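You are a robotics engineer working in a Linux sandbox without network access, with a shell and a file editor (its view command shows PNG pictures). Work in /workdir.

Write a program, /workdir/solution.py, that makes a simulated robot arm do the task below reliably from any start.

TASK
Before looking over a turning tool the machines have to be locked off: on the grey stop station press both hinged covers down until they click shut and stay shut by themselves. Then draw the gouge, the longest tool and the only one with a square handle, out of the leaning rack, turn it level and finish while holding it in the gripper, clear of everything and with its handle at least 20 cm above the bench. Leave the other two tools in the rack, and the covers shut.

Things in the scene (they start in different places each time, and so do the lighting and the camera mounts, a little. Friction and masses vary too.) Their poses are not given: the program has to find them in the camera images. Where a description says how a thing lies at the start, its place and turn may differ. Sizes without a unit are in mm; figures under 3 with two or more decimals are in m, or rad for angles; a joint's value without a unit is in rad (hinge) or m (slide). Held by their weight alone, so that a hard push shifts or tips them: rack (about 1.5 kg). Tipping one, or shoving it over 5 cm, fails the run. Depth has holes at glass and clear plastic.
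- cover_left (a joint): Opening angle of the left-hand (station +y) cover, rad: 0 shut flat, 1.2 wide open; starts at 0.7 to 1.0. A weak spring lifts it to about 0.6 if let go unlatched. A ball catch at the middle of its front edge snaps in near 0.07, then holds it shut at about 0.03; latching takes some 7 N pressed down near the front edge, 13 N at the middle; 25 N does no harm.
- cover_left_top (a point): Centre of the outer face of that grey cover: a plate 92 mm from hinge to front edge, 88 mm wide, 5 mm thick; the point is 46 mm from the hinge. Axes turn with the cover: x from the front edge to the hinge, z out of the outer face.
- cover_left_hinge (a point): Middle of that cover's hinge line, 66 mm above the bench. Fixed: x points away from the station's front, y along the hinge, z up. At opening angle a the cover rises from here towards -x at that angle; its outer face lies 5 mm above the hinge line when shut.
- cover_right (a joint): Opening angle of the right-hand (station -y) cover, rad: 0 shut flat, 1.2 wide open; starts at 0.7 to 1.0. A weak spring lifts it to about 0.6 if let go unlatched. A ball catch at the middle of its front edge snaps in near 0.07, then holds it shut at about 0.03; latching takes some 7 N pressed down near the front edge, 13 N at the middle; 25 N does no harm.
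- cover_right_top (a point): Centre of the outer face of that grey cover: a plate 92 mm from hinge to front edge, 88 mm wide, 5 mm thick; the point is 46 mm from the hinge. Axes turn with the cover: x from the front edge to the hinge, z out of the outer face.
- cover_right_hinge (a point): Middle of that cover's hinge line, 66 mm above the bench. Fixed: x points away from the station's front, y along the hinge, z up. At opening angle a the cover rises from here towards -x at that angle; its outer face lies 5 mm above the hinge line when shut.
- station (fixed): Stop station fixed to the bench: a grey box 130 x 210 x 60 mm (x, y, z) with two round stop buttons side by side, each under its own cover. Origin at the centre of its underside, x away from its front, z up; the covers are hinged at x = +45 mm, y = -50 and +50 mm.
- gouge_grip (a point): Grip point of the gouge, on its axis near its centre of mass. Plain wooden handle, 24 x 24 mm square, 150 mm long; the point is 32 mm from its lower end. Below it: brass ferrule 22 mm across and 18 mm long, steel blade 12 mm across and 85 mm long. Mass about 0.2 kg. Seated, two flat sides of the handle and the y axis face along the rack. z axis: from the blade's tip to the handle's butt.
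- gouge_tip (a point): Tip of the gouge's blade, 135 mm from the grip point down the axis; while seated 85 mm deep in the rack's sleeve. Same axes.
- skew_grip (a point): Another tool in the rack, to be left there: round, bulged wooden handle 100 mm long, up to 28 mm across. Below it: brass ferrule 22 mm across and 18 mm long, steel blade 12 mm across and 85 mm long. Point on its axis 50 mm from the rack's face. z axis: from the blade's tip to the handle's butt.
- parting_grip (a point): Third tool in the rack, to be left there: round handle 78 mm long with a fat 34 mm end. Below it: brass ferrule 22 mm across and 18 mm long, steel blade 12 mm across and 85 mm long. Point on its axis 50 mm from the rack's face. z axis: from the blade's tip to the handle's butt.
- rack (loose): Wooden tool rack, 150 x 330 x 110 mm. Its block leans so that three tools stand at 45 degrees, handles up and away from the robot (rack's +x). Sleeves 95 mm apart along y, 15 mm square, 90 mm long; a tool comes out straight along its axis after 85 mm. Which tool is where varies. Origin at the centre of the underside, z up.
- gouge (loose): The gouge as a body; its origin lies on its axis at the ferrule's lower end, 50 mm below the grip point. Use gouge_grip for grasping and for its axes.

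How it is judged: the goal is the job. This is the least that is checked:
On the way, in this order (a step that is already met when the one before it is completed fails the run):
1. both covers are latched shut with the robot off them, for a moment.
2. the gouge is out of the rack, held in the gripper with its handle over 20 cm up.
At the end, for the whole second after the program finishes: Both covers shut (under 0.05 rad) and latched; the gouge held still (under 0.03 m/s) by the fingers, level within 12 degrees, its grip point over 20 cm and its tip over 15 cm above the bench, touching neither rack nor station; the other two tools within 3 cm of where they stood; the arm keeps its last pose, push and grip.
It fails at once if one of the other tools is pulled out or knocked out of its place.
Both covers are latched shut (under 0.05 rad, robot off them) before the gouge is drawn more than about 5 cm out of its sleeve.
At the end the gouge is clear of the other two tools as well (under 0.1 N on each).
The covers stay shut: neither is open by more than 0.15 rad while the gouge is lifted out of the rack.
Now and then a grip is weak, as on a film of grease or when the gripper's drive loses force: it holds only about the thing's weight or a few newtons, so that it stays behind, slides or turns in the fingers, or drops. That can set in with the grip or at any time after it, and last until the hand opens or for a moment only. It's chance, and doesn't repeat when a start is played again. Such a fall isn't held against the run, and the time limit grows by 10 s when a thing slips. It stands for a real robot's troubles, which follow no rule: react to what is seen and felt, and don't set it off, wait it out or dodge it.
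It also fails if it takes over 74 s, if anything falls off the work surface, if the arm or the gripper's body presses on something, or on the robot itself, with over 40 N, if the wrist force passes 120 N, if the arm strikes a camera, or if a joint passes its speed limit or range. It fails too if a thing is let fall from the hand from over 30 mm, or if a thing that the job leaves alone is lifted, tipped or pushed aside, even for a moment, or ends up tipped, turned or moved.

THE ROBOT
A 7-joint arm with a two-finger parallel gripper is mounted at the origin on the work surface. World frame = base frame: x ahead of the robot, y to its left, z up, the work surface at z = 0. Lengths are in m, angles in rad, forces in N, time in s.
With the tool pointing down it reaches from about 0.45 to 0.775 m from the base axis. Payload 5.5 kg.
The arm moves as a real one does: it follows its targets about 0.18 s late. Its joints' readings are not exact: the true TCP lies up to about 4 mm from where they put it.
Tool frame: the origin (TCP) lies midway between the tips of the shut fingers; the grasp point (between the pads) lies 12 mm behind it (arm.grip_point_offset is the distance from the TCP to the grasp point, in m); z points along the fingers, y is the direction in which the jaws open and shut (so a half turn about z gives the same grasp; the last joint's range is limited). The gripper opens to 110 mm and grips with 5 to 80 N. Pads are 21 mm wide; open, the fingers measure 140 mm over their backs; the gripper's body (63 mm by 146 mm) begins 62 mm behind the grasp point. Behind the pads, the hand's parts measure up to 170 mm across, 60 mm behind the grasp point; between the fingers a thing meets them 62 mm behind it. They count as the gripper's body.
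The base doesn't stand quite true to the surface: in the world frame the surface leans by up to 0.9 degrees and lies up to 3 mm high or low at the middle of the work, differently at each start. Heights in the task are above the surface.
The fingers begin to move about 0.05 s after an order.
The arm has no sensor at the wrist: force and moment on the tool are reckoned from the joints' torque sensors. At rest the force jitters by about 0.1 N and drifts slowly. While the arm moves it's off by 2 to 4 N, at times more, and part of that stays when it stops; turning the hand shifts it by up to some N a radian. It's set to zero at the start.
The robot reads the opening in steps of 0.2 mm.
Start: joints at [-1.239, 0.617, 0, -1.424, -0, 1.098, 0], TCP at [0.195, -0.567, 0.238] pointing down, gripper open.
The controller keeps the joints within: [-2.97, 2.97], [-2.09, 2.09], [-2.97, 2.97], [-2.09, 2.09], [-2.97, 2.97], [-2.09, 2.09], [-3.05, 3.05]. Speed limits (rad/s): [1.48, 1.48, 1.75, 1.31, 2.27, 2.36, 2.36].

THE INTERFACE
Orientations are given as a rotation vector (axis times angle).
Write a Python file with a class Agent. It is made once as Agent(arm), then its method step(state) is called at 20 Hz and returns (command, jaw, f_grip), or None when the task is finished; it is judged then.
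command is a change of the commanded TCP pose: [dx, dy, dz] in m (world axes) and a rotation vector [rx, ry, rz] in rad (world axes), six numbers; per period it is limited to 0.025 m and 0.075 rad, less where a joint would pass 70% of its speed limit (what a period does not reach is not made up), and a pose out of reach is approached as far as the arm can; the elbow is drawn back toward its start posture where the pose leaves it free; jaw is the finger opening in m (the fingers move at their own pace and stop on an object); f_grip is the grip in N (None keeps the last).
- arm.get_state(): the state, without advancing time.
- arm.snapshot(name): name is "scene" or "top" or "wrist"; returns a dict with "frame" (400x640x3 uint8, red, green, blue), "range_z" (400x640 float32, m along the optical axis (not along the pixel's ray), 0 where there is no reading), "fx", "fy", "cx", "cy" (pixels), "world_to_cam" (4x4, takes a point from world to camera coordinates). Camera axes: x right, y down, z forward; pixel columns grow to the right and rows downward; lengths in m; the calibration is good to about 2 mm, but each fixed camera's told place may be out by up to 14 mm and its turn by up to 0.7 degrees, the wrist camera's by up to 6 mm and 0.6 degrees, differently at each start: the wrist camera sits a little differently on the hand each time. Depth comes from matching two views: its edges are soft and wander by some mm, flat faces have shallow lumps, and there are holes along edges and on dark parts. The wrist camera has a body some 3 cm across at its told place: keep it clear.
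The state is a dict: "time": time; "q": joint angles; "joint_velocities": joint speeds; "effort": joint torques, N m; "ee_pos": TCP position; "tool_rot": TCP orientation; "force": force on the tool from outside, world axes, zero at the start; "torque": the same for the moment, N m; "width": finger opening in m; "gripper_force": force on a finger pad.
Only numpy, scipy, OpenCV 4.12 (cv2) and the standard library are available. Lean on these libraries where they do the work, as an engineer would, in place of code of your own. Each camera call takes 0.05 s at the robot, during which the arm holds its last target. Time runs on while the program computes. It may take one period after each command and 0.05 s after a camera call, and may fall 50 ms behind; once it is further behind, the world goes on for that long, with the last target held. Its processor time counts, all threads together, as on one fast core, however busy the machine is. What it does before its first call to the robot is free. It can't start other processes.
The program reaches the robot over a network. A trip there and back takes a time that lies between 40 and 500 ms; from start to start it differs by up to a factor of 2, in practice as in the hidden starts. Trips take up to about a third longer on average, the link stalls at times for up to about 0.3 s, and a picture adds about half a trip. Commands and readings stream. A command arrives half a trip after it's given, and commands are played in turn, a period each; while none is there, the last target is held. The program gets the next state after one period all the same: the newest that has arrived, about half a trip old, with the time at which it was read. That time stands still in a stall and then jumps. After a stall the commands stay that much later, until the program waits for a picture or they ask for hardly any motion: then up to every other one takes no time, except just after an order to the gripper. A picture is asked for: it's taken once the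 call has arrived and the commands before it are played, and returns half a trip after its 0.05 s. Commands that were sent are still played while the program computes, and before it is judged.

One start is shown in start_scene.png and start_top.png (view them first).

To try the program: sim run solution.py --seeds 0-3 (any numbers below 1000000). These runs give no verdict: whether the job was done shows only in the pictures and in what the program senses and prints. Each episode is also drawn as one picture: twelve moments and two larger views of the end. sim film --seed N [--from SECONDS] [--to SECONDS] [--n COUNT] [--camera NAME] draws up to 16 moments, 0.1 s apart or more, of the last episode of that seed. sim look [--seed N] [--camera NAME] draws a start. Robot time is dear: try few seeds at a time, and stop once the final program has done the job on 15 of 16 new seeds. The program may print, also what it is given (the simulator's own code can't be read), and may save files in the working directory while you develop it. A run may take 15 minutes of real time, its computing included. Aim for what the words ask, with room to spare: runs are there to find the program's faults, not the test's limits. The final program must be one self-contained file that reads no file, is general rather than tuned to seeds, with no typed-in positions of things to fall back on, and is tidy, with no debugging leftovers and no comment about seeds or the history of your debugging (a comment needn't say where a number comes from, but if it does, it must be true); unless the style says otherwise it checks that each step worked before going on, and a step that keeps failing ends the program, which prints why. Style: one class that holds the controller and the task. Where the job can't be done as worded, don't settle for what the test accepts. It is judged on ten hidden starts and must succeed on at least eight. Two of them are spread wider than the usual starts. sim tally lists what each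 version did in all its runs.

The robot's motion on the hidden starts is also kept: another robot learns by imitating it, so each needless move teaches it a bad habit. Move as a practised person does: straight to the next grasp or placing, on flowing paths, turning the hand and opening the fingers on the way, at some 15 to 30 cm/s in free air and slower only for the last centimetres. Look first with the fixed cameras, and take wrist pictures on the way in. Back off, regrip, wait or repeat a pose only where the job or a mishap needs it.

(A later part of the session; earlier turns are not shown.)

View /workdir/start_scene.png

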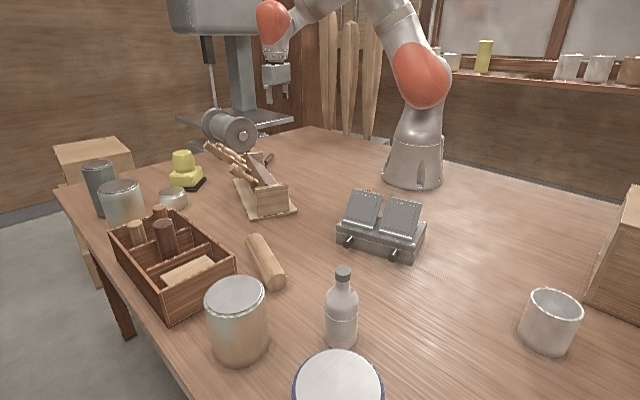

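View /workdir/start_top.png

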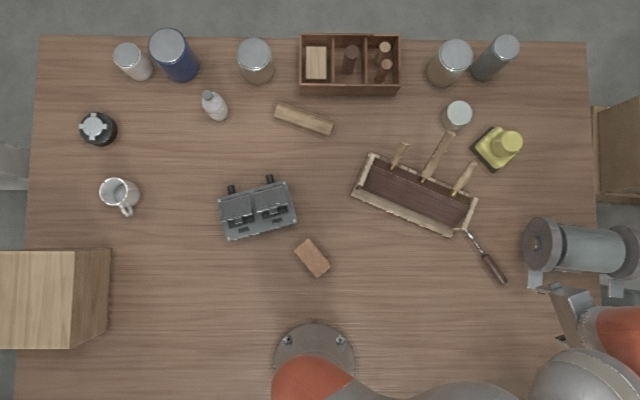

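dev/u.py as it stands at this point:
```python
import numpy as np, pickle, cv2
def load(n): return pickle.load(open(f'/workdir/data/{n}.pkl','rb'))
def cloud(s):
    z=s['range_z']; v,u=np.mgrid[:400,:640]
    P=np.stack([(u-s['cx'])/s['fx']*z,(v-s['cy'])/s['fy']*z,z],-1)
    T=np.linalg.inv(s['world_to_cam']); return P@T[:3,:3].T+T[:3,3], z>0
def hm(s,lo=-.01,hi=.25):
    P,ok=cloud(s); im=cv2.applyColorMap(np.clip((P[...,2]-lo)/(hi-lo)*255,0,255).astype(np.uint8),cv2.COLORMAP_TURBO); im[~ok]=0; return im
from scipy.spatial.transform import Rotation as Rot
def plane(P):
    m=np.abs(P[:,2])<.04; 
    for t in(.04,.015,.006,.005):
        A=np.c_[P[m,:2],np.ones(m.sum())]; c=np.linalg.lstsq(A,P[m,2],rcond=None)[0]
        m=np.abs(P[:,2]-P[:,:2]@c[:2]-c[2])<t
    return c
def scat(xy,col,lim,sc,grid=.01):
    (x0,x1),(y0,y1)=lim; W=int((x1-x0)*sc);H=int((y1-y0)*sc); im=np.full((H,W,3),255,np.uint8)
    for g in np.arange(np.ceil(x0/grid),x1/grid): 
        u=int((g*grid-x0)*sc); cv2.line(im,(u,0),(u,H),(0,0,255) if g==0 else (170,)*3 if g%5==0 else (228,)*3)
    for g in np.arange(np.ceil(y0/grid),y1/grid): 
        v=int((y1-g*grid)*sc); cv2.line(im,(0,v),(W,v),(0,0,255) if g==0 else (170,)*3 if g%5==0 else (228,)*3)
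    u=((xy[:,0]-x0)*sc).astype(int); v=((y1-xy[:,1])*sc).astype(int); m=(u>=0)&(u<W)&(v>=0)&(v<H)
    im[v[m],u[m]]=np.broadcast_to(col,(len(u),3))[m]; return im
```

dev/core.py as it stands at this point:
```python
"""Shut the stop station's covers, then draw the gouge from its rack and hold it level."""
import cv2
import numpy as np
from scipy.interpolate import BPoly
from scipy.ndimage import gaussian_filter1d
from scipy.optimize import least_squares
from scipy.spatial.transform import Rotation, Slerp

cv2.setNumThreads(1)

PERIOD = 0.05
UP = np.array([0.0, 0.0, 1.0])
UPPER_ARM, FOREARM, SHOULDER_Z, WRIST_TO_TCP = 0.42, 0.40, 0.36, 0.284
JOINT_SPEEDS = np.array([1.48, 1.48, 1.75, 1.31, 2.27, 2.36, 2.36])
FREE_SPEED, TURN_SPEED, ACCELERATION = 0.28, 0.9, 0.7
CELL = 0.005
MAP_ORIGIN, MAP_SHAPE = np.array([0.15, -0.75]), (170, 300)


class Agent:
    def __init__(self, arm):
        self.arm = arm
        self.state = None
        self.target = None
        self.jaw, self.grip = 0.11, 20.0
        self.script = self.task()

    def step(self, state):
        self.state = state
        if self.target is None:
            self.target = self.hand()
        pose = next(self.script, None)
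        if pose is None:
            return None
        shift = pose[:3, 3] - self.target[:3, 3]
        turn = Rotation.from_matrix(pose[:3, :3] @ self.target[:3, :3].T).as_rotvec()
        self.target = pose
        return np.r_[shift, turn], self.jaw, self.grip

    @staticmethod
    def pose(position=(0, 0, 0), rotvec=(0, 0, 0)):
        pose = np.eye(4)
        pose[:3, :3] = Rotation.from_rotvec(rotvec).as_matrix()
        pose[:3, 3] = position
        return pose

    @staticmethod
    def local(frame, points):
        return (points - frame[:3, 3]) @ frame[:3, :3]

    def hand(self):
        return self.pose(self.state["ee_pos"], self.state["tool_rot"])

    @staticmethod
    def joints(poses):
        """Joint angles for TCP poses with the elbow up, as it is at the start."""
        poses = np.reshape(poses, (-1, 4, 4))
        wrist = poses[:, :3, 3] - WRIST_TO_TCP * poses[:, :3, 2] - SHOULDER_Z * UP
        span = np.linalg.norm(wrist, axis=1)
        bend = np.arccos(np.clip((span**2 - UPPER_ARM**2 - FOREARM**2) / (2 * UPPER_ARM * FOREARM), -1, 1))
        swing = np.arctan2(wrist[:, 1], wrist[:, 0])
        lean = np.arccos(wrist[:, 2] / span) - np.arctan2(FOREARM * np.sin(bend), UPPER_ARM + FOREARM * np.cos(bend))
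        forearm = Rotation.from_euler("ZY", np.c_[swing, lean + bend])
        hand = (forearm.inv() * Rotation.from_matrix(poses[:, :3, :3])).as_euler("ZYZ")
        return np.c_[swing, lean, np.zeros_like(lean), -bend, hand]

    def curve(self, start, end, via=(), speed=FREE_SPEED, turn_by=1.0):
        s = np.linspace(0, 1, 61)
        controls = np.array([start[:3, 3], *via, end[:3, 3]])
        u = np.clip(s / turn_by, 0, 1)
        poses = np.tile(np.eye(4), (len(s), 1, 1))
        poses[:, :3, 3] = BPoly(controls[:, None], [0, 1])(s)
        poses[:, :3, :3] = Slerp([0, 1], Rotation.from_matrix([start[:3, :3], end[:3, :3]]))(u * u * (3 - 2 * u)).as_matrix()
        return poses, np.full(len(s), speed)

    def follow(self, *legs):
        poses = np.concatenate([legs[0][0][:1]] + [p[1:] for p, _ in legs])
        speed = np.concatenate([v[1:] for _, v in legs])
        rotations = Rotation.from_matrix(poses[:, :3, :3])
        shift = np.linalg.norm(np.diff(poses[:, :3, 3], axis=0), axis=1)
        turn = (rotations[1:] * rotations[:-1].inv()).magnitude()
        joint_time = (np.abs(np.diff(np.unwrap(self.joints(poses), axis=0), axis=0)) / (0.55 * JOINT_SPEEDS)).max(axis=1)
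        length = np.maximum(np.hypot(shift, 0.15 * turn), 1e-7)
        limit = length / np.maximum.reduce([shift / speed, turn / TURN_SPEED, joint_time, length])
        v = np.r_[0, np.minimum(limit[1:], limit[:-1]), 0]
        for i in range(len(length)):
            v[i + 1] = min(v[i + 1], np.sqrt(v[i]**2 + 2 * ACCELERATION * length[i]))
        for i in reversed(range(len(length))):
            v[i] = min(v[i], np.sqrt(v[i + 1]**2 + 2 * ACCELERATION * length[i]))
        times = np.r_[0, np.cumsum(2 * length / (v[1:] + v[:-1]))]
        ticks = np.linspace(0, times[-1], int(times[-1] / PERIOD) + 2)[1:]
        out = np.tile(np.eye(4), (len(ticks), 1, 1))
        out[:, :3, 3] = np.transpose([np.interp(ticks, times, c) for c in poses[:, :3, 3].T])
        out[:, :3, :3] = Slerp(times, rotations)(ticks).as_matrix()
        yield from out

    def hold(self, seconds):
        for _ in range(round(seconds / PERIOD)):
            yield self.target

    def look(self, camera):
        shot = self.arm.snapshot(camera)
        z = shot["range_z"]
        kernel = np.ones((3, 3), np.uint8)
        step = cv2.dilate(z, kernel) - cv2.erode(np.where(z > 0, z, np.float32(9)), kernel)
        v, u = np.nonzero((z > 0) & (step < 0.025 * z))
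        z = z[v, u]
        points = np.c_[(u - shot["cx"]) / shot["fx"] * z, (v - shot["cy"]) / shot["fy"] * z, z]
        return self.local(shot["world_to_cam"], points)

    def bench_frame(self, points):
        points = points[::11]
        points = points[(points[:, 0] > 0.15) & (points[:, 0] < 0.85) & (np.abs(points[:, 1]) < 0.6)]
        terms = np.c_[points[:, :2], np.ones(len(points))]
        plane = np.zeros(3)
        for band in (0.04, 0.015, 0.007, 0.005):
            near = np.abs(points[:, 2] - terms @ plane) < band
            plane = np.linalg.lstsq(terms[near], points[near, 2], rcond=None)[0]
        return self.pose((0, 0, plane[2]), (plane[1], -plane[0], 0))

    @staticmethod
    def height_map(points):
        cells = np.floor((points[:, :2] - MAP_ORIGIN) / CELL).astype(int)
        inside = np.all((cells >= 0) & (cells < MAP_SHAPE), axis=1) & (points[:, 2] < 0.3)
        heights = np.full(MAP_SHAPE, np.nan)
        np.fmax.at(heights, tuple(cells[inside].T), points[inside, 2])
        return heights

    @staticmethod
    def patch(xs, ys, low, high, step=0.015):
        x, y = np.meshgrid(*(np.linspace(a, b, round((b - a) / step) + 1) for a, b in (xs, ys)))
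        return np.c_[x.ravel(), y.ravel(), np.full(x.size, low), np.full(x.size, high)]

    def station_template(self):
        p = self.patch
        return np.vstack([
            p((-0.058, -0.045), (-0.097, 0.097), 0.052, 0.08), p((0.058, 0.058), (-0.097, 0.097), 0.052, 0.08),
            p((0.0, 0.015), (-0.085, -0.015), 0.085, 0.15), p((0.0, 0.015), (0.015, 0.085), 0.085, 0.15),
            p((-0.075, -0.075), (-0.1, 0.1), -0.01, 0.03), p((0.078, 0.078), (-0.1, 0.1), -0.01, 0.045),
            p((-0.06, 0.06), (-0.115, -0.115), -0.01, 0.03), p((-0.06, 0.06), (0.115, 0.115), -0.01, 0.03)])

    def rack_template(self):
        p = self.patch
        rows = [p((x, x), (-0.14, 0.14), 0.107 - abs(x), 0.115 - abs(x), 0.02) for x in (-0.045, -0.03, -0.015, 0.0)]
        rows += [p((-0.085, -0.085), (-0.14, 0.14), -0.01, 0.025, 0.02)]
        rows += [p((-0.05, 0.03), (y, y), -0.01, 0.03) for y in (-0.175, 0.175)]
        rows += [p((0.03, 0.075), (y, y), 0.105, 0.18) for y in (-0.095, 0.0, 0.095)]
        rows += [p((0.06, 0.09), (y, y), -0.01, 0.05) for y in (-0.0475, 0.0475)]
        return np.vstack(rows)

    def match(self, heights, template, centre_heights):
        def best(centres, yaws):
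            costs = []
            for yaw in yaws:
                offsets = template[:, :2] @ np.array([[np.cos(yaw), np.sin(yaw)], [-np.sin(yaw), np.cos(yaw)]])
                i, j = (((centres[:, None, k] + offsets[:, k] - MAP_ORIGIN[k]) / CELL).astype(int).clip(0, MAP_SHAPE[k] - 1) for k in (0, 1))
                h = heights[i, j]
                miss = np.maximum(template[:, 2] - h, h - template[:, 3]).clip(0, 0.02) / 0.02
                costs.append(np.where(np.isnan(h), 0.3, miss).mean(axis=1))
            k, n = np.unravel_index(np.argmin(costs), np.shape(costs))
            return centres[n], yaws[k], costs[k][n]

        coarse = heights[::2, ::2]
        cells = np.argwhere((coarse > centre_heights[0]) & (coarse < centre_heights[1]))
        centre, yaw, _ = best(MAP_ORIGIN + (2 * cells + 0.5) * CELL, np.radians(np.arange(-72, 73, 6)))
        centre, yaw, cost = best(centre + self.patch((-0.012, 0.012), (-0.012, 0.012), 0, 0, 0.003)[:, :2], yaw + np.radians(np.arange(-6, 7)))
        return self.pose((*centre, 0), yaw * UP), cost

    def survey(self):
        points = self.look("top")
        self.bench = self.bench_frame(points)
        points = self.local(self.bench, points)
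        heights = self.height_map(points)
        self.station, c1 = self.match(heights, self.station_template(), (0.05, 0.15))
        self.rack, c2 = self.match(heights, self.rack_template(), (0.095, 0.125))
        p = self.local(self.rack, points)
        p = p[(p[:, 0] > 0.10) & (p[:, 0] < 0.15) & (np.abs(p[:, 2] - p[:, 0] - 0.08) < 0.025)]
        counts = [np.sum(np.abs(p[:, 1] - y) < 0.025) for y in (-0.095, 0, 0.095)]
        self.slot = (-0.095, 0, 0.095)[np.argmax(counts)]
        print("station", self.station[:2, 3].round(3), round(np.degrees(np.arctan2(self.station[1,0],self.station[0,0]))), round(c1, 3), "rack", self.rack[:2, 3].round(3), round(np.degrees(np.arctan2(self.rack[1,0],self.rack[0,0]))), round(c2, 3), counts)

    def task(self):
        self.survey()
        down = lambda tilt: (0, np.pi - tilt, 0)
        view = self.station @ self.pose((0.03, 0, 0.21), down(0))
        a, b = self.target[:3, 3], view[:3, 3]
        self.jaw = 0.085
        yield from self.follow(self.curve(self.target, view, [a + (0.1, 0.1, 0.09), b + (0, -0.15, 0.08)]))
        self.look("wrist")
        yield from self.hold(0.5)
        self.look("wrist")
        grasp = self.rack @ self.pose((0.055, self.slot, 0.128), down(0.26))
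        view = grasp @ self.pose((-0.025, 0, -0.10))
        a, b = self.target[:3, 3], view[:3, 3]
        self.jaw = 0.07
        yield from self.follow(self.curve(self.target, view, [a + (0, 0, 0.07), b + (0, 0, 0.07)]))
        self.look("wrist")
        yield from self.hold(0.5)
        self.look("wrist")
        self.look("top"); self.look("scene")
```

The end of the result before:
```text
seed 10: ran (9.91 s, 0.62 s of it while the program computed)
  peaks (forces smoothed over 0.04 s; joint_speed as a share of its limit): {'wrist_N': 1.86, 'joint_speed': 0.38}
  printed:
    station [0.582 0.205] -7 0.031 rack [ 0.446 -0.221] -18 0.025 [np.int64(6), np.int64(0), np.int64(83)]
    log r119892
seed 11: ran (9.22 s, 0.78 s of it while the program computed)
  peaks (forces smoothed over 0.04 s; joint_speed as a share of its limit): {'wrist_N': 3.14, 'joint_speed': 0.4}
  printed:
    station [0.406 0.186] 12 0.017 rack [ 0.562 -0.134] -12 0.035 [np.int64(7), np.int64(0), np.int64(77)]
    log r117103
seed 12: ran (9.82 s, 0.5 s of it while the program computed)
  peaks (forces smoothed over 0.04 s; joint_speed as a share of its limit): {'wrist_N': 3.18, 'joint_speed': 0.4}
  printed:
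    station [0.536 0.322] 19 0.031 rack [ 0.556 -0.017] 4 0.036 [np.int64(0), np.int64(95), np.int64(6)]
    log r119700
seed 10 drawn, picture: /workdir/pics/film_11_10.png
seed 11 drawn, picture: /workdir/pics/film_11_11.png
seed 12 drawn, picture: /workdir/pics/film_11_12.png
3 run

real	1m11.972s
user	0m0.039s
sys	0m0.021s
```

```bash
cd /workdir/dev; export OPENBLAS_NUM_THREADS=1; cat > v3.py <<'E'
from u import *
rows=[]
for n in ('r119892','r117103','r119700'):
    d=load(n); sh=d['shots']
    rows.append(np.hstack([sh[1][1]['frame'][...,::-1],sh[3][1]['frame'][...,::-1],hm(sh[3][1])]))
    print(n,[(s[0],round(s[2]['time'],2)) for s in sh])
    for i in (1,3): print((np.linalg.inv(sh[i][1]['world_to_cam'])-np.linalg.inv(sh[i+1][1]['world_to_cam']))[:3,3].round(4))
    if n=='r117103':
      for st,T,j in d['log'][::4]:
        print(round(st['time'],2),T[:3,3].round(3),((st['ee_pos']-T[:3,3])*1000).round(1),st['force'].round(1),st['q'].round(2),round(st['width'],4))
cv2.imwrite('../pics/a.png',np.vstack(rows))
E
python3 v3.py
```

View /workdir/pics/a.png

View /workdir/pics/film_11_11.png

```text
r119892 [('top', 0.51), ('wrist', 4.67), ('wrist', 5.52), ('wrist', 7.65), ('wrist', 8.29), ('top', 8.43), ('scene', 8.57)]
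[-0.0012 -0.0135  0.0061]
[0.0026 0.0062 0.0101]
r117103 [('top', 0.56), ('wrist', 4.44), ('wrist', 5.08), ('wrist', 6.91), ('wrist', 7.54), ('top', 7.67), ('scene', 7.79)]
[-0.0003 -0.0132  0.006 ]
[-0.003   0.0053  0.0105]
0.0 [ 0.197 -0.566  0.239] [-1.6 -1.7 -1.4] [0. 0. 0.] [-1.24  0.62 -0.   -1.42  0.    1.1  -0.  ] 0.1104
0.99 [ 0.208 -0.553  0.248] [-12.  -13.8  -9.9] [-0.4 -0.7 -0.4] [-1.24  0.62  0.   -1.43 -0.    1.1   0.  ] 0.0919
1.19 [ 0.232 -0.516  0.264] [-29.1 -42.5 -20.2] [-1.4 -1.3  0.3] [-1.22  0.6   0.   -1.44 -0.    1.1   0.01] 0.0851
1.39 [ 0.257 -0.467  0.276] [-34.3 -63.4 -18.3] [-0.9 -1.3  0.3] [-1.18  0.54  0.02 -1.49 -0.01  1.11  0.04] 0.0851
1.59 [ 0.28  -0.417  0.284] [-31.5 -70.1 -11.9] [-0.6 -1.6  1.6] [-1.13  0.47  0.04 -1.57 -0.02  1.1   0.05] 0.0851
1.79 [ 0.3   -0.365  0.288] [-28.5 -72.5  -6.9] [ 0.3 -1.1  1.1] [-1.07  0.39  0.07 -1.66 -0.03  1.09  0.04] 0.0851
1.99 [ 0.319 -0.312  0.29 ] [-26.1 -73.7  -3.3] [ 0.7 -1.6  0.7] [-1.01  0.32  0.11 -1.74 -0.04  1.08  0.03] 0.0851
2.19 [ 0.337 -0.26   0.289] [-24.2 -74.4  -0.3] [ 1.7 -0.4  1.3] [-0.95  0.26  0.15 -1.82 -0.04  1.07  0.03] 0.0851
2.39 [ 0.353 -0.206  0.288] [-22.6 -74.9   2.1] [ 2.  -1.1  1. ] [-0.88  0.21  0.2  -1.88 -0.05  1.05  0.02] 0.0851
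2.59 [ 0.369 -0.153  0.284] [-21.1 -75.2   4.4] [ 0.5 -1.3  0.8] [-0.8   0.17  0.24 -1.93 -0.05  1.04  0.03] 0.0851
2.79 [ 0.383 -0.099  0.279] [-19.7 -75.5   6.5] [ 1.6 -0.7  1.6] [-0.71  0.15  0.29 -1.97 -0.05  1.03  0.04] 0.0851
2.99 [ 0.397 -0.045  0.272] [-18.3 -75.8   8.8] [ 2.1 -0.3  1.6] [-0.62  0.15  0.34 -1.99 -0.06  1.01  0.07] 0.0851
3.19 [0.409 0.009 0.264] [-16.8 -76.   11.2] [ 0.9 -0.5  0.9] [-0.52  0.16  0.39 -2.   -0.07  1.    0.1 ] 0.0851
3.39 [0.42  0.062 0.253] [-14.9 -76.   14.1] [ 2.3  0.3 -0.2] [-0.41  0.19  0.42 -1.99 -0.09  0.98  0.15] 0.0851
3.59 [0.429 0.116 0.239] [-12.5 -75.7  17.9] [ 2.3 -1.3  1.3] [-0.3   0.24  0.46 -1.96 -0.13  0.97  0.2 ] 0.0851
3.72 [0.435 0.164 0.223] [-12.1 -92.1  27.3] [1.5 0.6 0.4] [-0.24  0.27  0.47 -1.94 -0.15  0.96  0.24] 0.0851
3.99 [0.436 0.188 0.213] [ -4.4 -55.2  21.5] [2.9 3.2 0.9] [-0.1   0.35  0.48 -1.9  -0.2   0.94  0.31] 0.0851
4.49 [0.436 0.193 0.21 ] [-0.1 -4.2  2. ] [2.7 1.  0.4] [ 0.05  0.43  0.45 -1.85 -0.23  0.91  0.4 ] 0.0851
4.69 [0.436 0.193 0.21 ] [-0.  -0.5  0.2] [3.1 0.1 1. ] [ 0.07  0.44  0.43 -1.85 -0.23  0.91  0.4 ] 0.0851
4.89 [0.436 0.193 0.21 ] [-0.  -0.1  0. ] [3.3 0.2 1.1] [ 0.09  0.43  0.41 -1.85 -0.22  0.9   0.39] 0.0851
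5.22 [0.438 0.19  0.223] [ -2.4   2.9 -12.6] [3.3 0.3 0.5] [ 0.11  0.43  0.38 -1.85 -0.2   0.9   0.38] 0.0771
5.42 [0.458 0.166 0.247] [-20.8  25.6 -29.4] [ 2.   1.3 -0.2] [ 0.12  0.42  0.37 -1.84 -0.19  0.92  0.36] 0.07
5.62 [0.491 0.125 0.263] [-40.6  50.7 -25.9] [1.1 1.9 1.3] [ 0.1   0.39  0.34 -1.82 -0.16  0.95  0.33] 0.07
5.83 [0.525 0.083 0.272] [-46.5  58.7 -15.1] [ 1.7 -0.3  0.3] [ 0.06  0.37  0.29 -1.78 -0.15  0.96  0.3 ] 0.07
6.03 [0.56  0.04  0.274] [-47.9  60.5  -6.2] [1.6 1.3 1.3] [ 0.02  0.37  0.24 -1.74 -0.14  0.95  0.26] 0.07
6.22 [ 0.594 -0.003  0.27 ] [-48.   60.8   3. ] [1.3 1.1 1.7] [-0.02  0.4   0.18 -1.69 -0.13  0.93  0.24] 0.07
6.42 [ 0.624 -0.04   0.255] [-43.6  55.3  16.8] [1.3 0.8 2. ] [-0.06  0.44  0.14 -1.63 -0.12  0.89  0.22] 0.07
6.62 [ 0.634 -0.052  0.234] [-21.6  27.8  26.6] [0.7 1.6 1.7] [-0.1   0.49  0.1  -1.58 -0.11  0.84  0.22] 0.07
6.96 [ 0.635 -0.053  0.231] [-1.2  1.4  3.4] [ 1.3  1.4 -1. ] [-0.11  0.56  0.07 -1.56 -0.11  0.77  0.21] 0.07
7.16 [ 0.635 -0.053  0.231] [-0.2  0.2  0.4] [0.3 1.8 0.4] [-0.11  0.56  0.06 -1.56 -0.1   0.76  0.21] 0.07
7.36 [ 0.635 -0.053  0.231] [-0.  0.  0.] [0.3 1.9 0.5] [-0.11  0.56  0.06 -1.56 -0.1   0.76  0.21] 0.07
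r119700 [('top', 0.48), ('wrist', 4.88), ('wrist', 5.53), ('wrist', 7.53), ('wrist', 8.18), ('top', 8.33), ('scene', 8.49)]
[-0.0007 -0.0138  0.006 ]
[0.0001 0.0061 0.0101]
```

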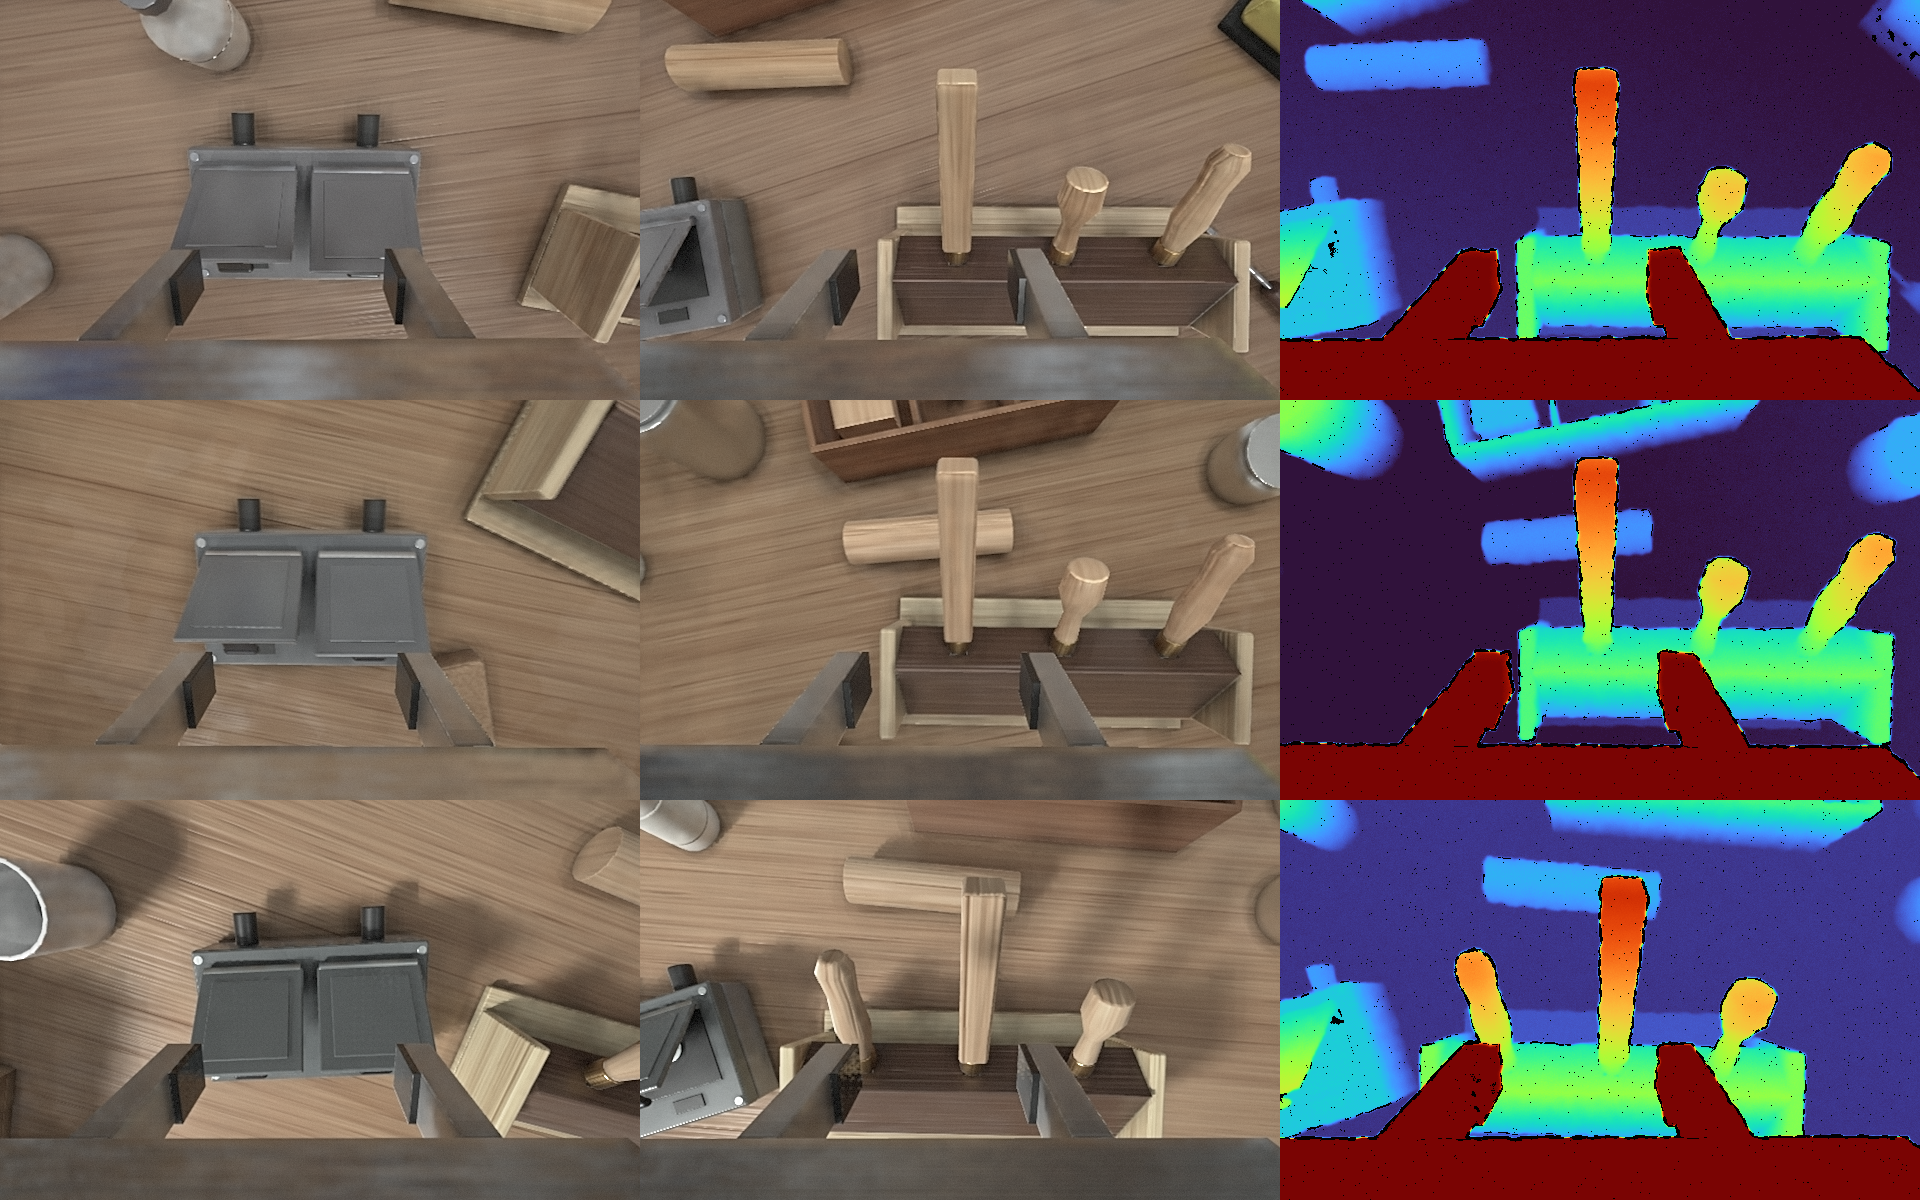

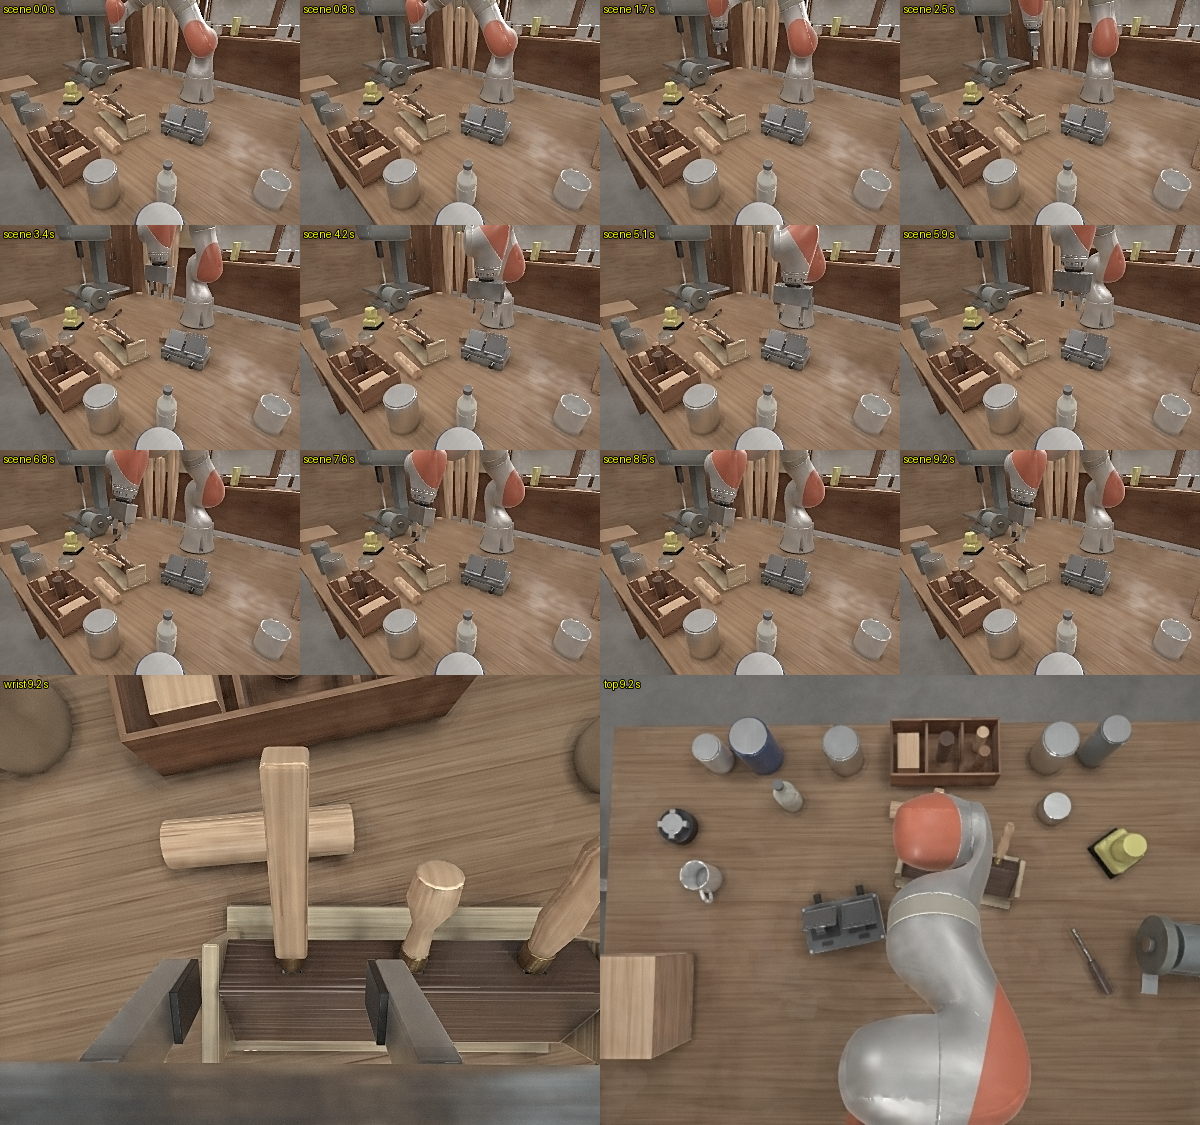

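```bash
cd /workdir/dev; export OPENBLAS_NUM_THREADS=1; cat > v4.py <<'E'
from u import *
import core
class A:
    def snapshot(s,n): return s.s
rows=[]
for n in ('r119892','r117103'):
    d=load(n); sh=d['shots']; ar=A(); a=core.Agent(ar); ar.s=sh[0][1]; a.survey()
    ims=[]
    for fr,ids,lim,f in ((a.station,(1,2),((-.09,.09),(-.01,.16)),lambda p:(abs(p[:,1])<.1)),(a.rack,(3,4),((-.09,.16),(-.01,.25)),lambda p:(abs(p[:,1]-a.slot)<.04)&(p[:,2]<.24))):
        ps=[];cs=[]
        for i,c in zip(ids,((255,0,0),(0,120,0))):
            ar.s=sh[i][1]; p=a.local(fr,a.look('wrist')); p=p[f(p)]; ps.append(p); cs.append(np.tile(c,(len(p),1)))
        p=np.vstack(ps); c=np.vstack(cs); o=np.random.permutation(len(p)); p=p[o]; c=c[o]
        sc=520/(lim[1][1]-lim[1][0])
        ims.append(scat(p[:,[0,2]],c,lim,sc)[:519])
        if fr is a.station:
            m=(p[:,2]>.04)&(p[:,2]<.18); ims.append(scat(p[m][:,[0,1]],c[m],((-.09,.09),(-.12,.12)),520/.24)[:519])
        else:
            s=(p[:,0]+p[:,2])*.707; m=(s>.13)&(s<.23)&(p[:,2]>.1); ims.append(scat(np.c_[p[:,1]-a.slot,(p[:,2]-p[:,0])*.707][m],c[m],((-.04,.04),(0.01,.1)),520/.09)[:519])
    rows.append(np.hstack(ims))
cv2.imwrite('../pics/a.png',np.vstack(rows))
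# fingers
out=[]
for k in range(8):
    d=load(f'g{k}'); ar.s=d['wrist']; L=a.local(a.pose(d['st']['ee_pos'],d['st']['tool_rot']),a.look('wrist'))
    h=d['st']['width']/2; r=[]
    for sg in(1,-1):
        F=L[(abs(L[:,0])<.025)&(L[:,2]>-.06)&(L[:,2]<.005)&(abs(sg*L[:,1]-h-.006)<.02)]
        shank=F[F[:,2]<-.036]
        x=np.median(F[(sg*F[:,1]>np.percentile(sg*F[:,1],60)),0])
        inner=F[(F[:,0]>x+.004)&(F[:,0]<x+.016)]
        y=np.median(sg*inner[inner[:,2]>-.02,1]); ys=np.median(sg*inner[inner[:,2]<-.036,1])
        stp=inner[(sg*inner[:,1]>y+.0008)&(sg*inner[:,1]<ys-.0008)&(inner[:,2]>-.04)]
        tip=np.percentile(F[(abs(F[:,0]-x)<.002),2],99.5)
        r+=[x,y-h,ys-h,np.median(stp[:,2]),tip]
    B=L[(abs(L[:,1])<.04)&(L[:,2]<-.065)]; r+=[np.median(B[:,0]),np.percentile(B[:,2],99)]
    out.append(r)
print((np.array(out)*1000).round(1)); print((np.mean(out,0)*1000).round(1))
E
python3 v4.py
```

View /workdir/pics/a.png

```text
station [0.582 0.205] -7 0.031 rack [ 0.446 -0.221] -18 0.025 [np.int64(6), np.int64(0), np.int64(83)]
station [0.406 0.186] 12 0.017 rack [ 0.562 -0.134] -12 0.035 [np.int64(7), np.int64(0), np.int64(77)]
[[-11.   -0.1   2.8 -29.9  -8.3 -11.4  -0.6   2.9 -29.4  -8.  -25.  -81.5]
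 [ -6.4  -0.6   2.6 -25.9  -3.8  -6.2   0.3   3.  -26.3  -4.6 -19.9 -78.1]
 [ -8.    4.5   7.3 -27.9  -6.   -8.7  -4.7  -1.5 -27.6  -5.7 -22.1 -79.8]
 [ -7.2  -1.6   1.3 -29.1  -7.1  -7.8   1.4   4.8 -28.   -6.1 -21.2 -80.5]
 [-15.2  -1.3   1.8 -24.5  -3.1 -14.9   0.6   3.9 -24.5  -3.3 -28.6 -76.8]
 [-11.3   0.3   3.3 -22.3  -0.9 -12.5  -0.6   2.6 -22.1  -0.6 -25.6 -74.6]
 [-10.3  -1.8   1.3 -31.5  -9.7 -11.1   1.2   4.3 -31.2  -9.7 -24.4 -83.3]
 [-10.4   1.8   4.8 -28.9  -6.5 -11.6  -2.4   0.5 -29.   -7.7 -24.8 -80.6]]
[-10.    0.2   3.1 -27.5  -5.7 -10.5  -0.6   2.6 -27.3  -5.7 -23.9 -79.4]
```

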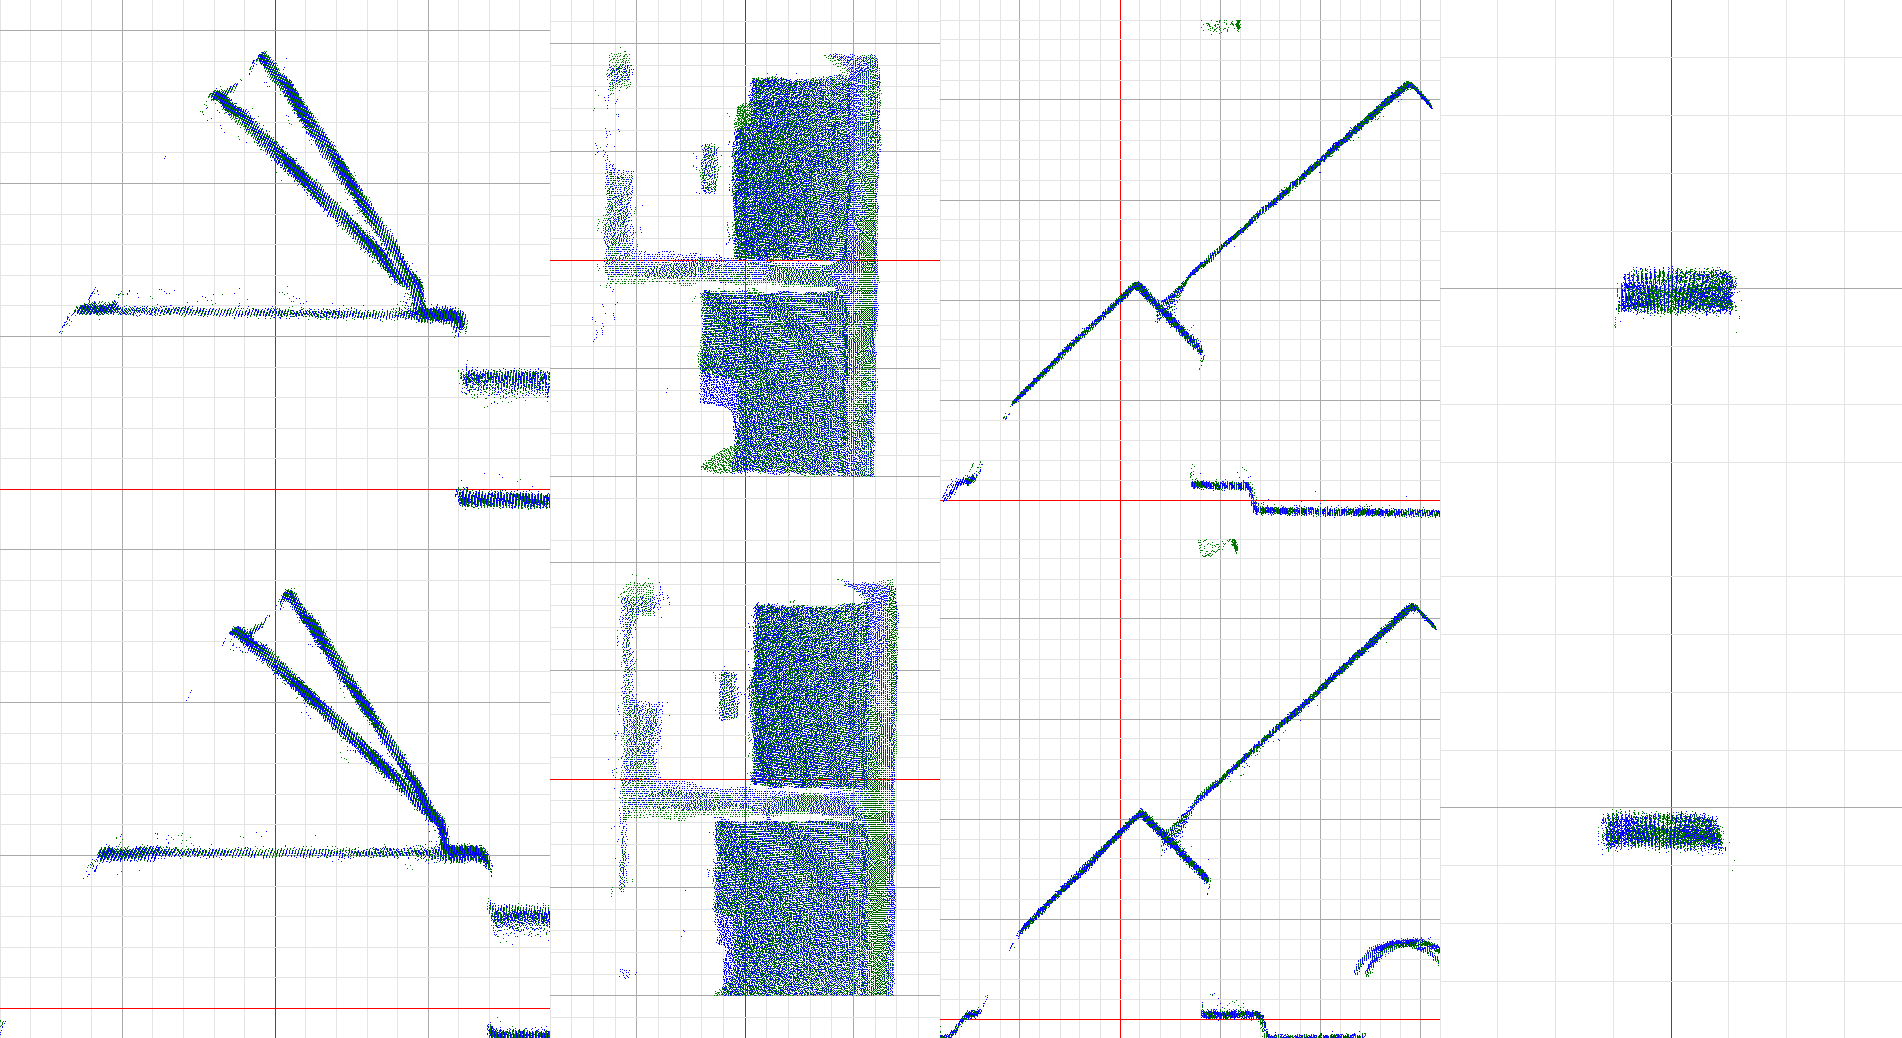

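```bash
cd /workdir/dev; export OPENBLAS_NUM_THREADS=1; python3 - <<'E'
s=open('core.py').read()
i=s.index('    def look(self'); j=s.index('    def bench_frame')
s=s[:i]+'''    @staticmethod
    def cloud(shot, stride):
        z = shot["range_z"]
        kernel = np.ones((3, 3), np.uint8)
        step = cv2.dilate(z, kernel) - cv2.erode(np.where(z > 0, z, np.float32(9)), kernel)
        v, u = (stride * i for i in np.nonzero(((z > 0) & (step < 0.025 * z))[::stride, ::stride]))
        z = z[v, u]
        return np.c_[(u - shot["cx"]) / shot["fx"] * z, (v - shot["cy"]) / shot["fy"] * z, z]

    def calibrate_wrist(self):
        shot = self.arm.snapshot("wrist")
        self.told_mount = shot["world_to_cam"] @ self.hand()
        p = self.local(self.told_mount, self.cloud(shot, 2))
        half = self.state["width"] / 2
        body = p[(np.abs(p[:, 1]) < 0.04) & (p[:, 2] < -0.065)]
        fronts, insides = [], []
        for side in (1, -1):
            finger = p[(np.abs(p[:, 0]) < 0.025) & (np.abs(p[:, 2] + 0.035) < 0.025) & (np.abs(side * p[:, 1] - half) < 0.025)]
            fronts.append(np.median(finger[side * finger[:, 1] > np.percentile(side * finger[:, 1], 60), 0]))
            insides.append(np.median(finger[(np.abs(finger[:, 0] - fronts[-1] - 0.01) < 0.006) & (finger[:, 2] < -0.036), 1]))
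        error = np.array([np.mean(fronts) + 0.0105, np.mean(insides), np.percentile(body[:, 2], 99) + 0.078])
        print("cal", error.round(4))
        self.mount = self.told_mount @ self.pose(error.clip(-0.009, 0.009))

    def look(self, camera):
        shot = self.arm.snapshot(camera)
        if camera != "wrist":
            return self.local(shot["world_to_cam"], self.cloud(shot, 1))
        self.seen_from = np.linalg.inv(shot["world_to_cam"]) @ self.told_mount
        p = self.local(self.mount, self.cloud(shot, 2))
        outward = np.abs(p[:, 1]) - self.state["width"] / 2
        fingers = (np.abs(p[:, 0]) < 0.02) & (p[:, 2] < 0.01) & (outward > -0.002) & (outward < 0.025)
        body = (p[:, 0] > -0.035) & (p[:, 2] < -0.068)
        return self.local(np.linalg.inv(self.seen_from), p[~(fingers | body)])

    @staticmethod
    def box_distance(points, centre, size):
        d = np.abs(points - centre) - np.divide(size, 2)
        return np.linalg.norm(d.clip(0), axis=1) + d.max(axis=1).clip(None, 0)

    @staticmethod
    def thin(points, count):
        return points[np.linspace(0, len(points) - 1, min(count, len(points))).astype(int)]

    def fit_station(self, points):
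        bench = self.bench_frame(points)
        p = self.local(bench @ self.station, points)
        p = self.thin(p[(np.abs(p[:, 0]) < 0.09) & (np.abs(p[:, 1]) < 0.13) & (p[:, 2] > 0.052) & (p[:, 2] < 0.16)], 900)

        def misfit(x):
            q = self.local(self.pose(x[:3], x[3] * UP), p)
            parts = [self.box_distance(q, (0, 0, 0.03), (0.128, 0.208, 0.06))]
            for y, angle in zip((0.05, -0.05), x[4:]):
                cover = self.local(self.pose((0.045, y, 0.066), (0, angle, 0)), q)
                parts.append(self.box_distance(cover, (-0.046, 0, -0.005), (0.092, 0.086, 0.02)))
            return np.min(parts, axis=0)

        x = np.r_[0, 0, 0, 0, 0.8, 0.8]
        for scale in (0.008, 0.0015):
            fit = least_squares(misfit, x, loss="cauchy", f_scale=scale, x_scale=[1, 1, 1, 10, 10, 10], ftol=1e-3, max_nfev=25)
            x = fit.x
        print("stfit", x.round(4), np.mean(np.abs(fit.fun) < 0.003).round(2))
        return bench @ self.station @ self.pose(x[:3], x[3] * UP), x[4:]

    def gouge_distance(self, p):
        radial = np.hypot(p[:, 0], p[:, 1])
        return np.minimum.reduce([
            self.box_distance(p, (0, 0, 0.043), (0.024, 0.024, 0.15)),
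            np.maximum(radial - 0.011, np.abs(p[:, 2] + 0.041) - 0.009),
            np.maximum(radial - 0.006, np.abs(p[:, 2] + 0.0925) - 0.0425)])

    def fit_gouge(self, points, guess):
        for reach, scale in ((0.03, 0.008), (0.008, 0.0015)):
            p = self.local(guess, points)
            p = self.thin(p[(np.hypot(p[:, 0], p[:, 1]) < 0.012 + reach) & (p[:, 2] > -0.04 + reach) & (p[:, 2] < 0.118 + reach)], 400)

            def misfit(x):
                q = self.local(self.pose(x[:3], x[3:]), p)
                return np.r_[self.gouge_distance(q), 0.1 * q[:, 0], 0.1 * q[:, 1]]

            fit = least_squares(misfit, np.zeros(6), loss="soft_l1", f_scale=scale, x_scale=[1, 1, 1, 10, 10, 10], ftol=1e-3, max_nfev=25)
            guess = guess @ self.pose(fit.x[:3], fit.x[3:])
        print("gfit", np.mean(np.abs(fit.fun[:len(p)]) < 0.002).round(2), self.local(guess, points)[self.gouge_distance(self.local(guess, points))<0.002, 2].max().round(4))
        return guess

    def fit_rack(self, points):
        bench = self.bench_frame(points)
        p = self.local(bench @ self.rack, points)
        clear = np.abs((p[:, 1] + 0.0475) % 0.095 - 0.0475) > 0.025
        p = self.thin(p[clear & (np.abs(p[:, 0]) < 0.05) & (np.abs(p[:, 1]) < 0.125) & (p[:, 2] > 0.082) & (p[:, 2] < 0.115)], 500)

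        def misfit(x):
            q = self.local(self.pose((x[0], 0, x[1]), x[2] * UP), p)
            return q[:, 2] + np.abs(q[:, 0]) - 0.11

        fit = least_squares(misfit, np.zeros(3), loss="soft_l1", f_scale=0.001, ftol=1e-4)
        print("rfit", fit.x.round(4), np.std(fit.fun).round(4))
        return bench @ self.rack @ self.pose((fit.x[0], 0, fit.x[1]), fit.x[2] * UP)

'''+s[j:]
i=s.index('    def task(self')
s=s[:i]+'''    def task(self):
        self.calibrate_wrist()
        self.survey()
        down = lambda tilt: (0, np.pi - tilt, 0)
        view = self.station @ self.pose((0.03, 0, 0.21), down(0))
        a, b = self.target[:3, 3], view[:3, 3]
        self.jaw = 0.085
        yield from self.follow(self.curve(self.target, view, [a + (0.1, 0.1, 0.09), b + (0, -0.15, 0.08)]))
        st, angles = self.fit_station(self.look("wrist"))
        at = lambda a: st @ self.pose((0.045 - 0.078 * np.cos(a) + 0.005 * np.sin(a) + 0.0105, 0, 0.066 + 0.078 * np.sin(a) + 0.005 * np.cos(a)), down(0))
        arc = np.array([at(a) for a in np.linspace(angles.max()+0.05, 0.15, 30)])
        yield from self.follow(self.curve(self.target, arc[0]), (arc, np.full(30, 0.1)))
        yield from self.hold(0.4)
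        print("flat z", at(0)[2, 3], "latched", at(0.03)[2,3])
        f0 = self.state["force"][2]
        while self.state["force"][2] - f0 < 28 and self.target[2, 3] > at(0)[2, 3] - 0.015:
            yield self.pose(-0.0003 * UP) @ self.target
        yield from self.hold(0.4)
        grasp = self.rack @ self.pose((0.055, self.slot, 0.128), down(0.26))
        view = grasp @ self.pose((-0.025, 0, -0.10))
        a, b = self.target[:3, 3], view[:3, 3]
        yield from self.follow(self.curve(self.target, view, [a + (0, 0, 0.2), b + (0, 0, 0.1)]))
        pts = self.look("wrist"); self.look("scene")
        rack = self.fit_rack(pts)
        g = self.fit_gouge(pts, rack @ self.pose((0.055, self.slot, 0.125), (0, 0.83, 0)))
        grasp = self.pose(g[:3, 3]) @ self.pose((0,0,0), Rotation.from_matrix(rack[:3,:3]).as_rotvec()) @ self.pose((0,0,0), down(0.26)) @ self.pose((0, 0, 0.0125))
        self.jaw = 0.06
        yield from self.follow(self.curve(self.target, grasp, [grasp[:3, 3] - 0.05 * grasp[:3, 2]], 0.15))
        yield from self.hold(0.2)
        self.jaw, self.grip = 0.0, 50.0
        yield from self.hold(1.0)
        self.look("wrist")
        axis = (g[:3, 2] + rack[:3, :3] @ (0.707, 0, 0.707)) / 2
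        yield from self.follow(self.curve(self.target, self.pose(0.115 * axis) @ self.target, speed=0.12))
        self.look("wrist"); self.look("top"); self.look("scene")
        tilt = np.arcsin(g[2, 2])
        end = self.target @ self.pose((0,0,0), (0, tilt, 0))
        end[:2, 3] *= 0.56 / np.linalg.norm(end[:2, 3]); end[2, 3] = 0.28
        yield from self.follow(self.curve(self.target, end, [self.target[:3, 3] + (0.02, 0, 0.06)]))
        yield from self.hold(0.5)
        self.look("wrist"); self.look("top"); self.look("scene")
'''
open('core.py','w').write(s)
E
cat > t2.py <<'E'
from u import *
import core,time
class A:
    def snapshot(s,n): return s.s
for n in ('r119892','r117103','r119700'):
    d=load(n); sh=d['shots']; ar=A(); a=core.Agent(ar); ar.s=sh[0][1]; a.survey()
    a.state=sh[2][2]; ar.s=sh[2][1]; a.calibrate_wrist()
    for i in (1,2):
        ar.s=sh[i][1]; t=time.process_time(); a.fit_station(a.look('wrist')); print(round(time.process_time()-t,3))
    for i in (3,4):
        a.state=sh[i][2]; ar.s=sh[i][1]; t=time.process_time(); p=a.look('wrist'); r=a.fit_rack(p); g=a.fit_gouge(p,r@a.pose((0.055, a.slot, 0.125), (0, 0.83, 0))); g=np.linalg.inv(r)@g
        print(g[:3,3].round(4),Rot.from_matrix(g[:3,:3]).as_euler('XYZ',degrees=True).round(1),round(time.process_time()-t,3))
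E
python3 t2.py
```

```text
station [0.582 0.205] -7 0.031 rack [ 0.446 -0.221] -18 0.025 [np.int64(6), np.int64(0), np.int64(83)]
cal [0.0031 0.0038 0.0016]
stfit [ 0.0087 -0.0055 -0.     -0.1188  1.0946  0.7238] 0.74
0.064
stfit [ 8.8000e-03 -5.8000e-03  1.0000e-04 -1.1660e-01  1.0873e+00  7.1630e-01] 0.71
0.056
rfit [ 0.0086  0.0022 -0.0023] 0.0009
gfit 1.0 0.1188
[0.0558 0.0927 0.1248] [-0.3 47.7 -0.2] 0.051
rfit [ 0.0088  0.0024 -0.0019] 0.0009
gfit 1.0 0.1191
[0.0559 0.0931 0.1248] [-0.2 47.7  0.5] 0.052
station [0.406 0.186] 12 0.017 rack [ 0.562 -0.134] -12 0.035 [np.int64(7), np.int64(0), np.int64(77)]
cal [ 0.0048 -0.0008  0.0014]
stfit [ 9.3000e-03 -1.0400e-02  8.0000e-04  6.4000e-03  1.2565e+00  7.6590e-01] 0.79
0.116
stfit [ 9.3000e-03 -1.5000e-02  7.0000e-04  5.5000e-03  1.2606e+00  7.6520e-01] 0.78
0.12
rfit [0.0148 0.0033 0.001 ] 0.0009
gfit 1.0 0.1189
[0.057  0.0924 0.1255] [ 0.2 47.6 -0.7] 0.064
rfit [ 0.0147  0.0033 -0.0007] 0.001
gfit 1.0 0.1189
[0.057  0.0916 0.1258] [-1.2 47.8  0.6] 0.08
station [0.536 0.322] 19 0.031 rack [ 0.556 -0.017] 4 0.036 [np.int64(0), np.int64(95), np.int64(6)]
cal [-0.0021  0.0007 -0.0045]
stfit [-7.100e-03 -1.560e-02  3.000e-04  4.020e-02  7.743e-01  7.566e-01] 0.99
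0.076
stfit [-7.300e-03 -1.290e-02  3.000e-04  4.140e-02  7.780e-01  7.556e-01] 1.0
0.051
rfit [ 0.0001  0.0031 -0.0133] 0.0009
gfit 1.0 0.1193
[ 0.0567 -0.013   0.1253] [ 0.5 47.7 -0.9] 0.045
rfit [ 0.      0.0032 -0.013 ] 0.0009
gfit 1.0 0.1192
[ 0.0568 -0.0137  0.1252] [-0.5 47.8 -0.4] 0.045
```

```bash
cd /workdir/dev; export OPENBLAS_NUM_THREADS=1; python3 - <<'E'
s=open('core.py').read()
s=s.replace("(0, 0, 0.03), (0.128, 0.208, 0.06)","(0, 0, 0.06), (0.126, 0.204, 0)").replace("(-0.046, 0, -0.005), (0.092, 0.086, 0.02)","(-0.046, 0, 0.005), (0.09, 0.082, 0)")
s=s.replace('''for scale in (0.008, 0.0015):
            fit = least_squares(misfit, x, loss="cauchy"''','''for scale in (0.01, 0.003):
            fit = least_squares(misfit, x, loss="cauchy"''')
open('core.py','w').write(s)
E
python3 t2.py | grep -A1 stfit
```

```text
stfit [-6.000e-04 -1.000e-02 -1.000e-04 -1.500e-02  9.694e-01  7.658e-01] 0.97
0.078
stfit [-5.000e-04 -9.600e-03 -1.000e-04 -1.390e-02  9.679e-01  7.650e-01] 0.97
0.052
--
stfit [ 1.060e-02 -1.240e-02  6.000e-04 -8.100e-03  9.885e-01  7.594e-01] 0.97
0.081
stfit [ 1.060e-02 -1.200e-02  5.000e-04 -6.200e-03  9.910e-01  7.579e-01] 0.98
0.063
--
stfit [-7.100e-03 -1.460e-02  3.000e-04  4.050e-02  7.737e-01  7.555e-01] 0.99
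0.06
stfit [-7.000e-03 -1.460e-02  2.000e-04  4.120e-02  7.764e-01  7.541e-01] 0.98
0.095
```

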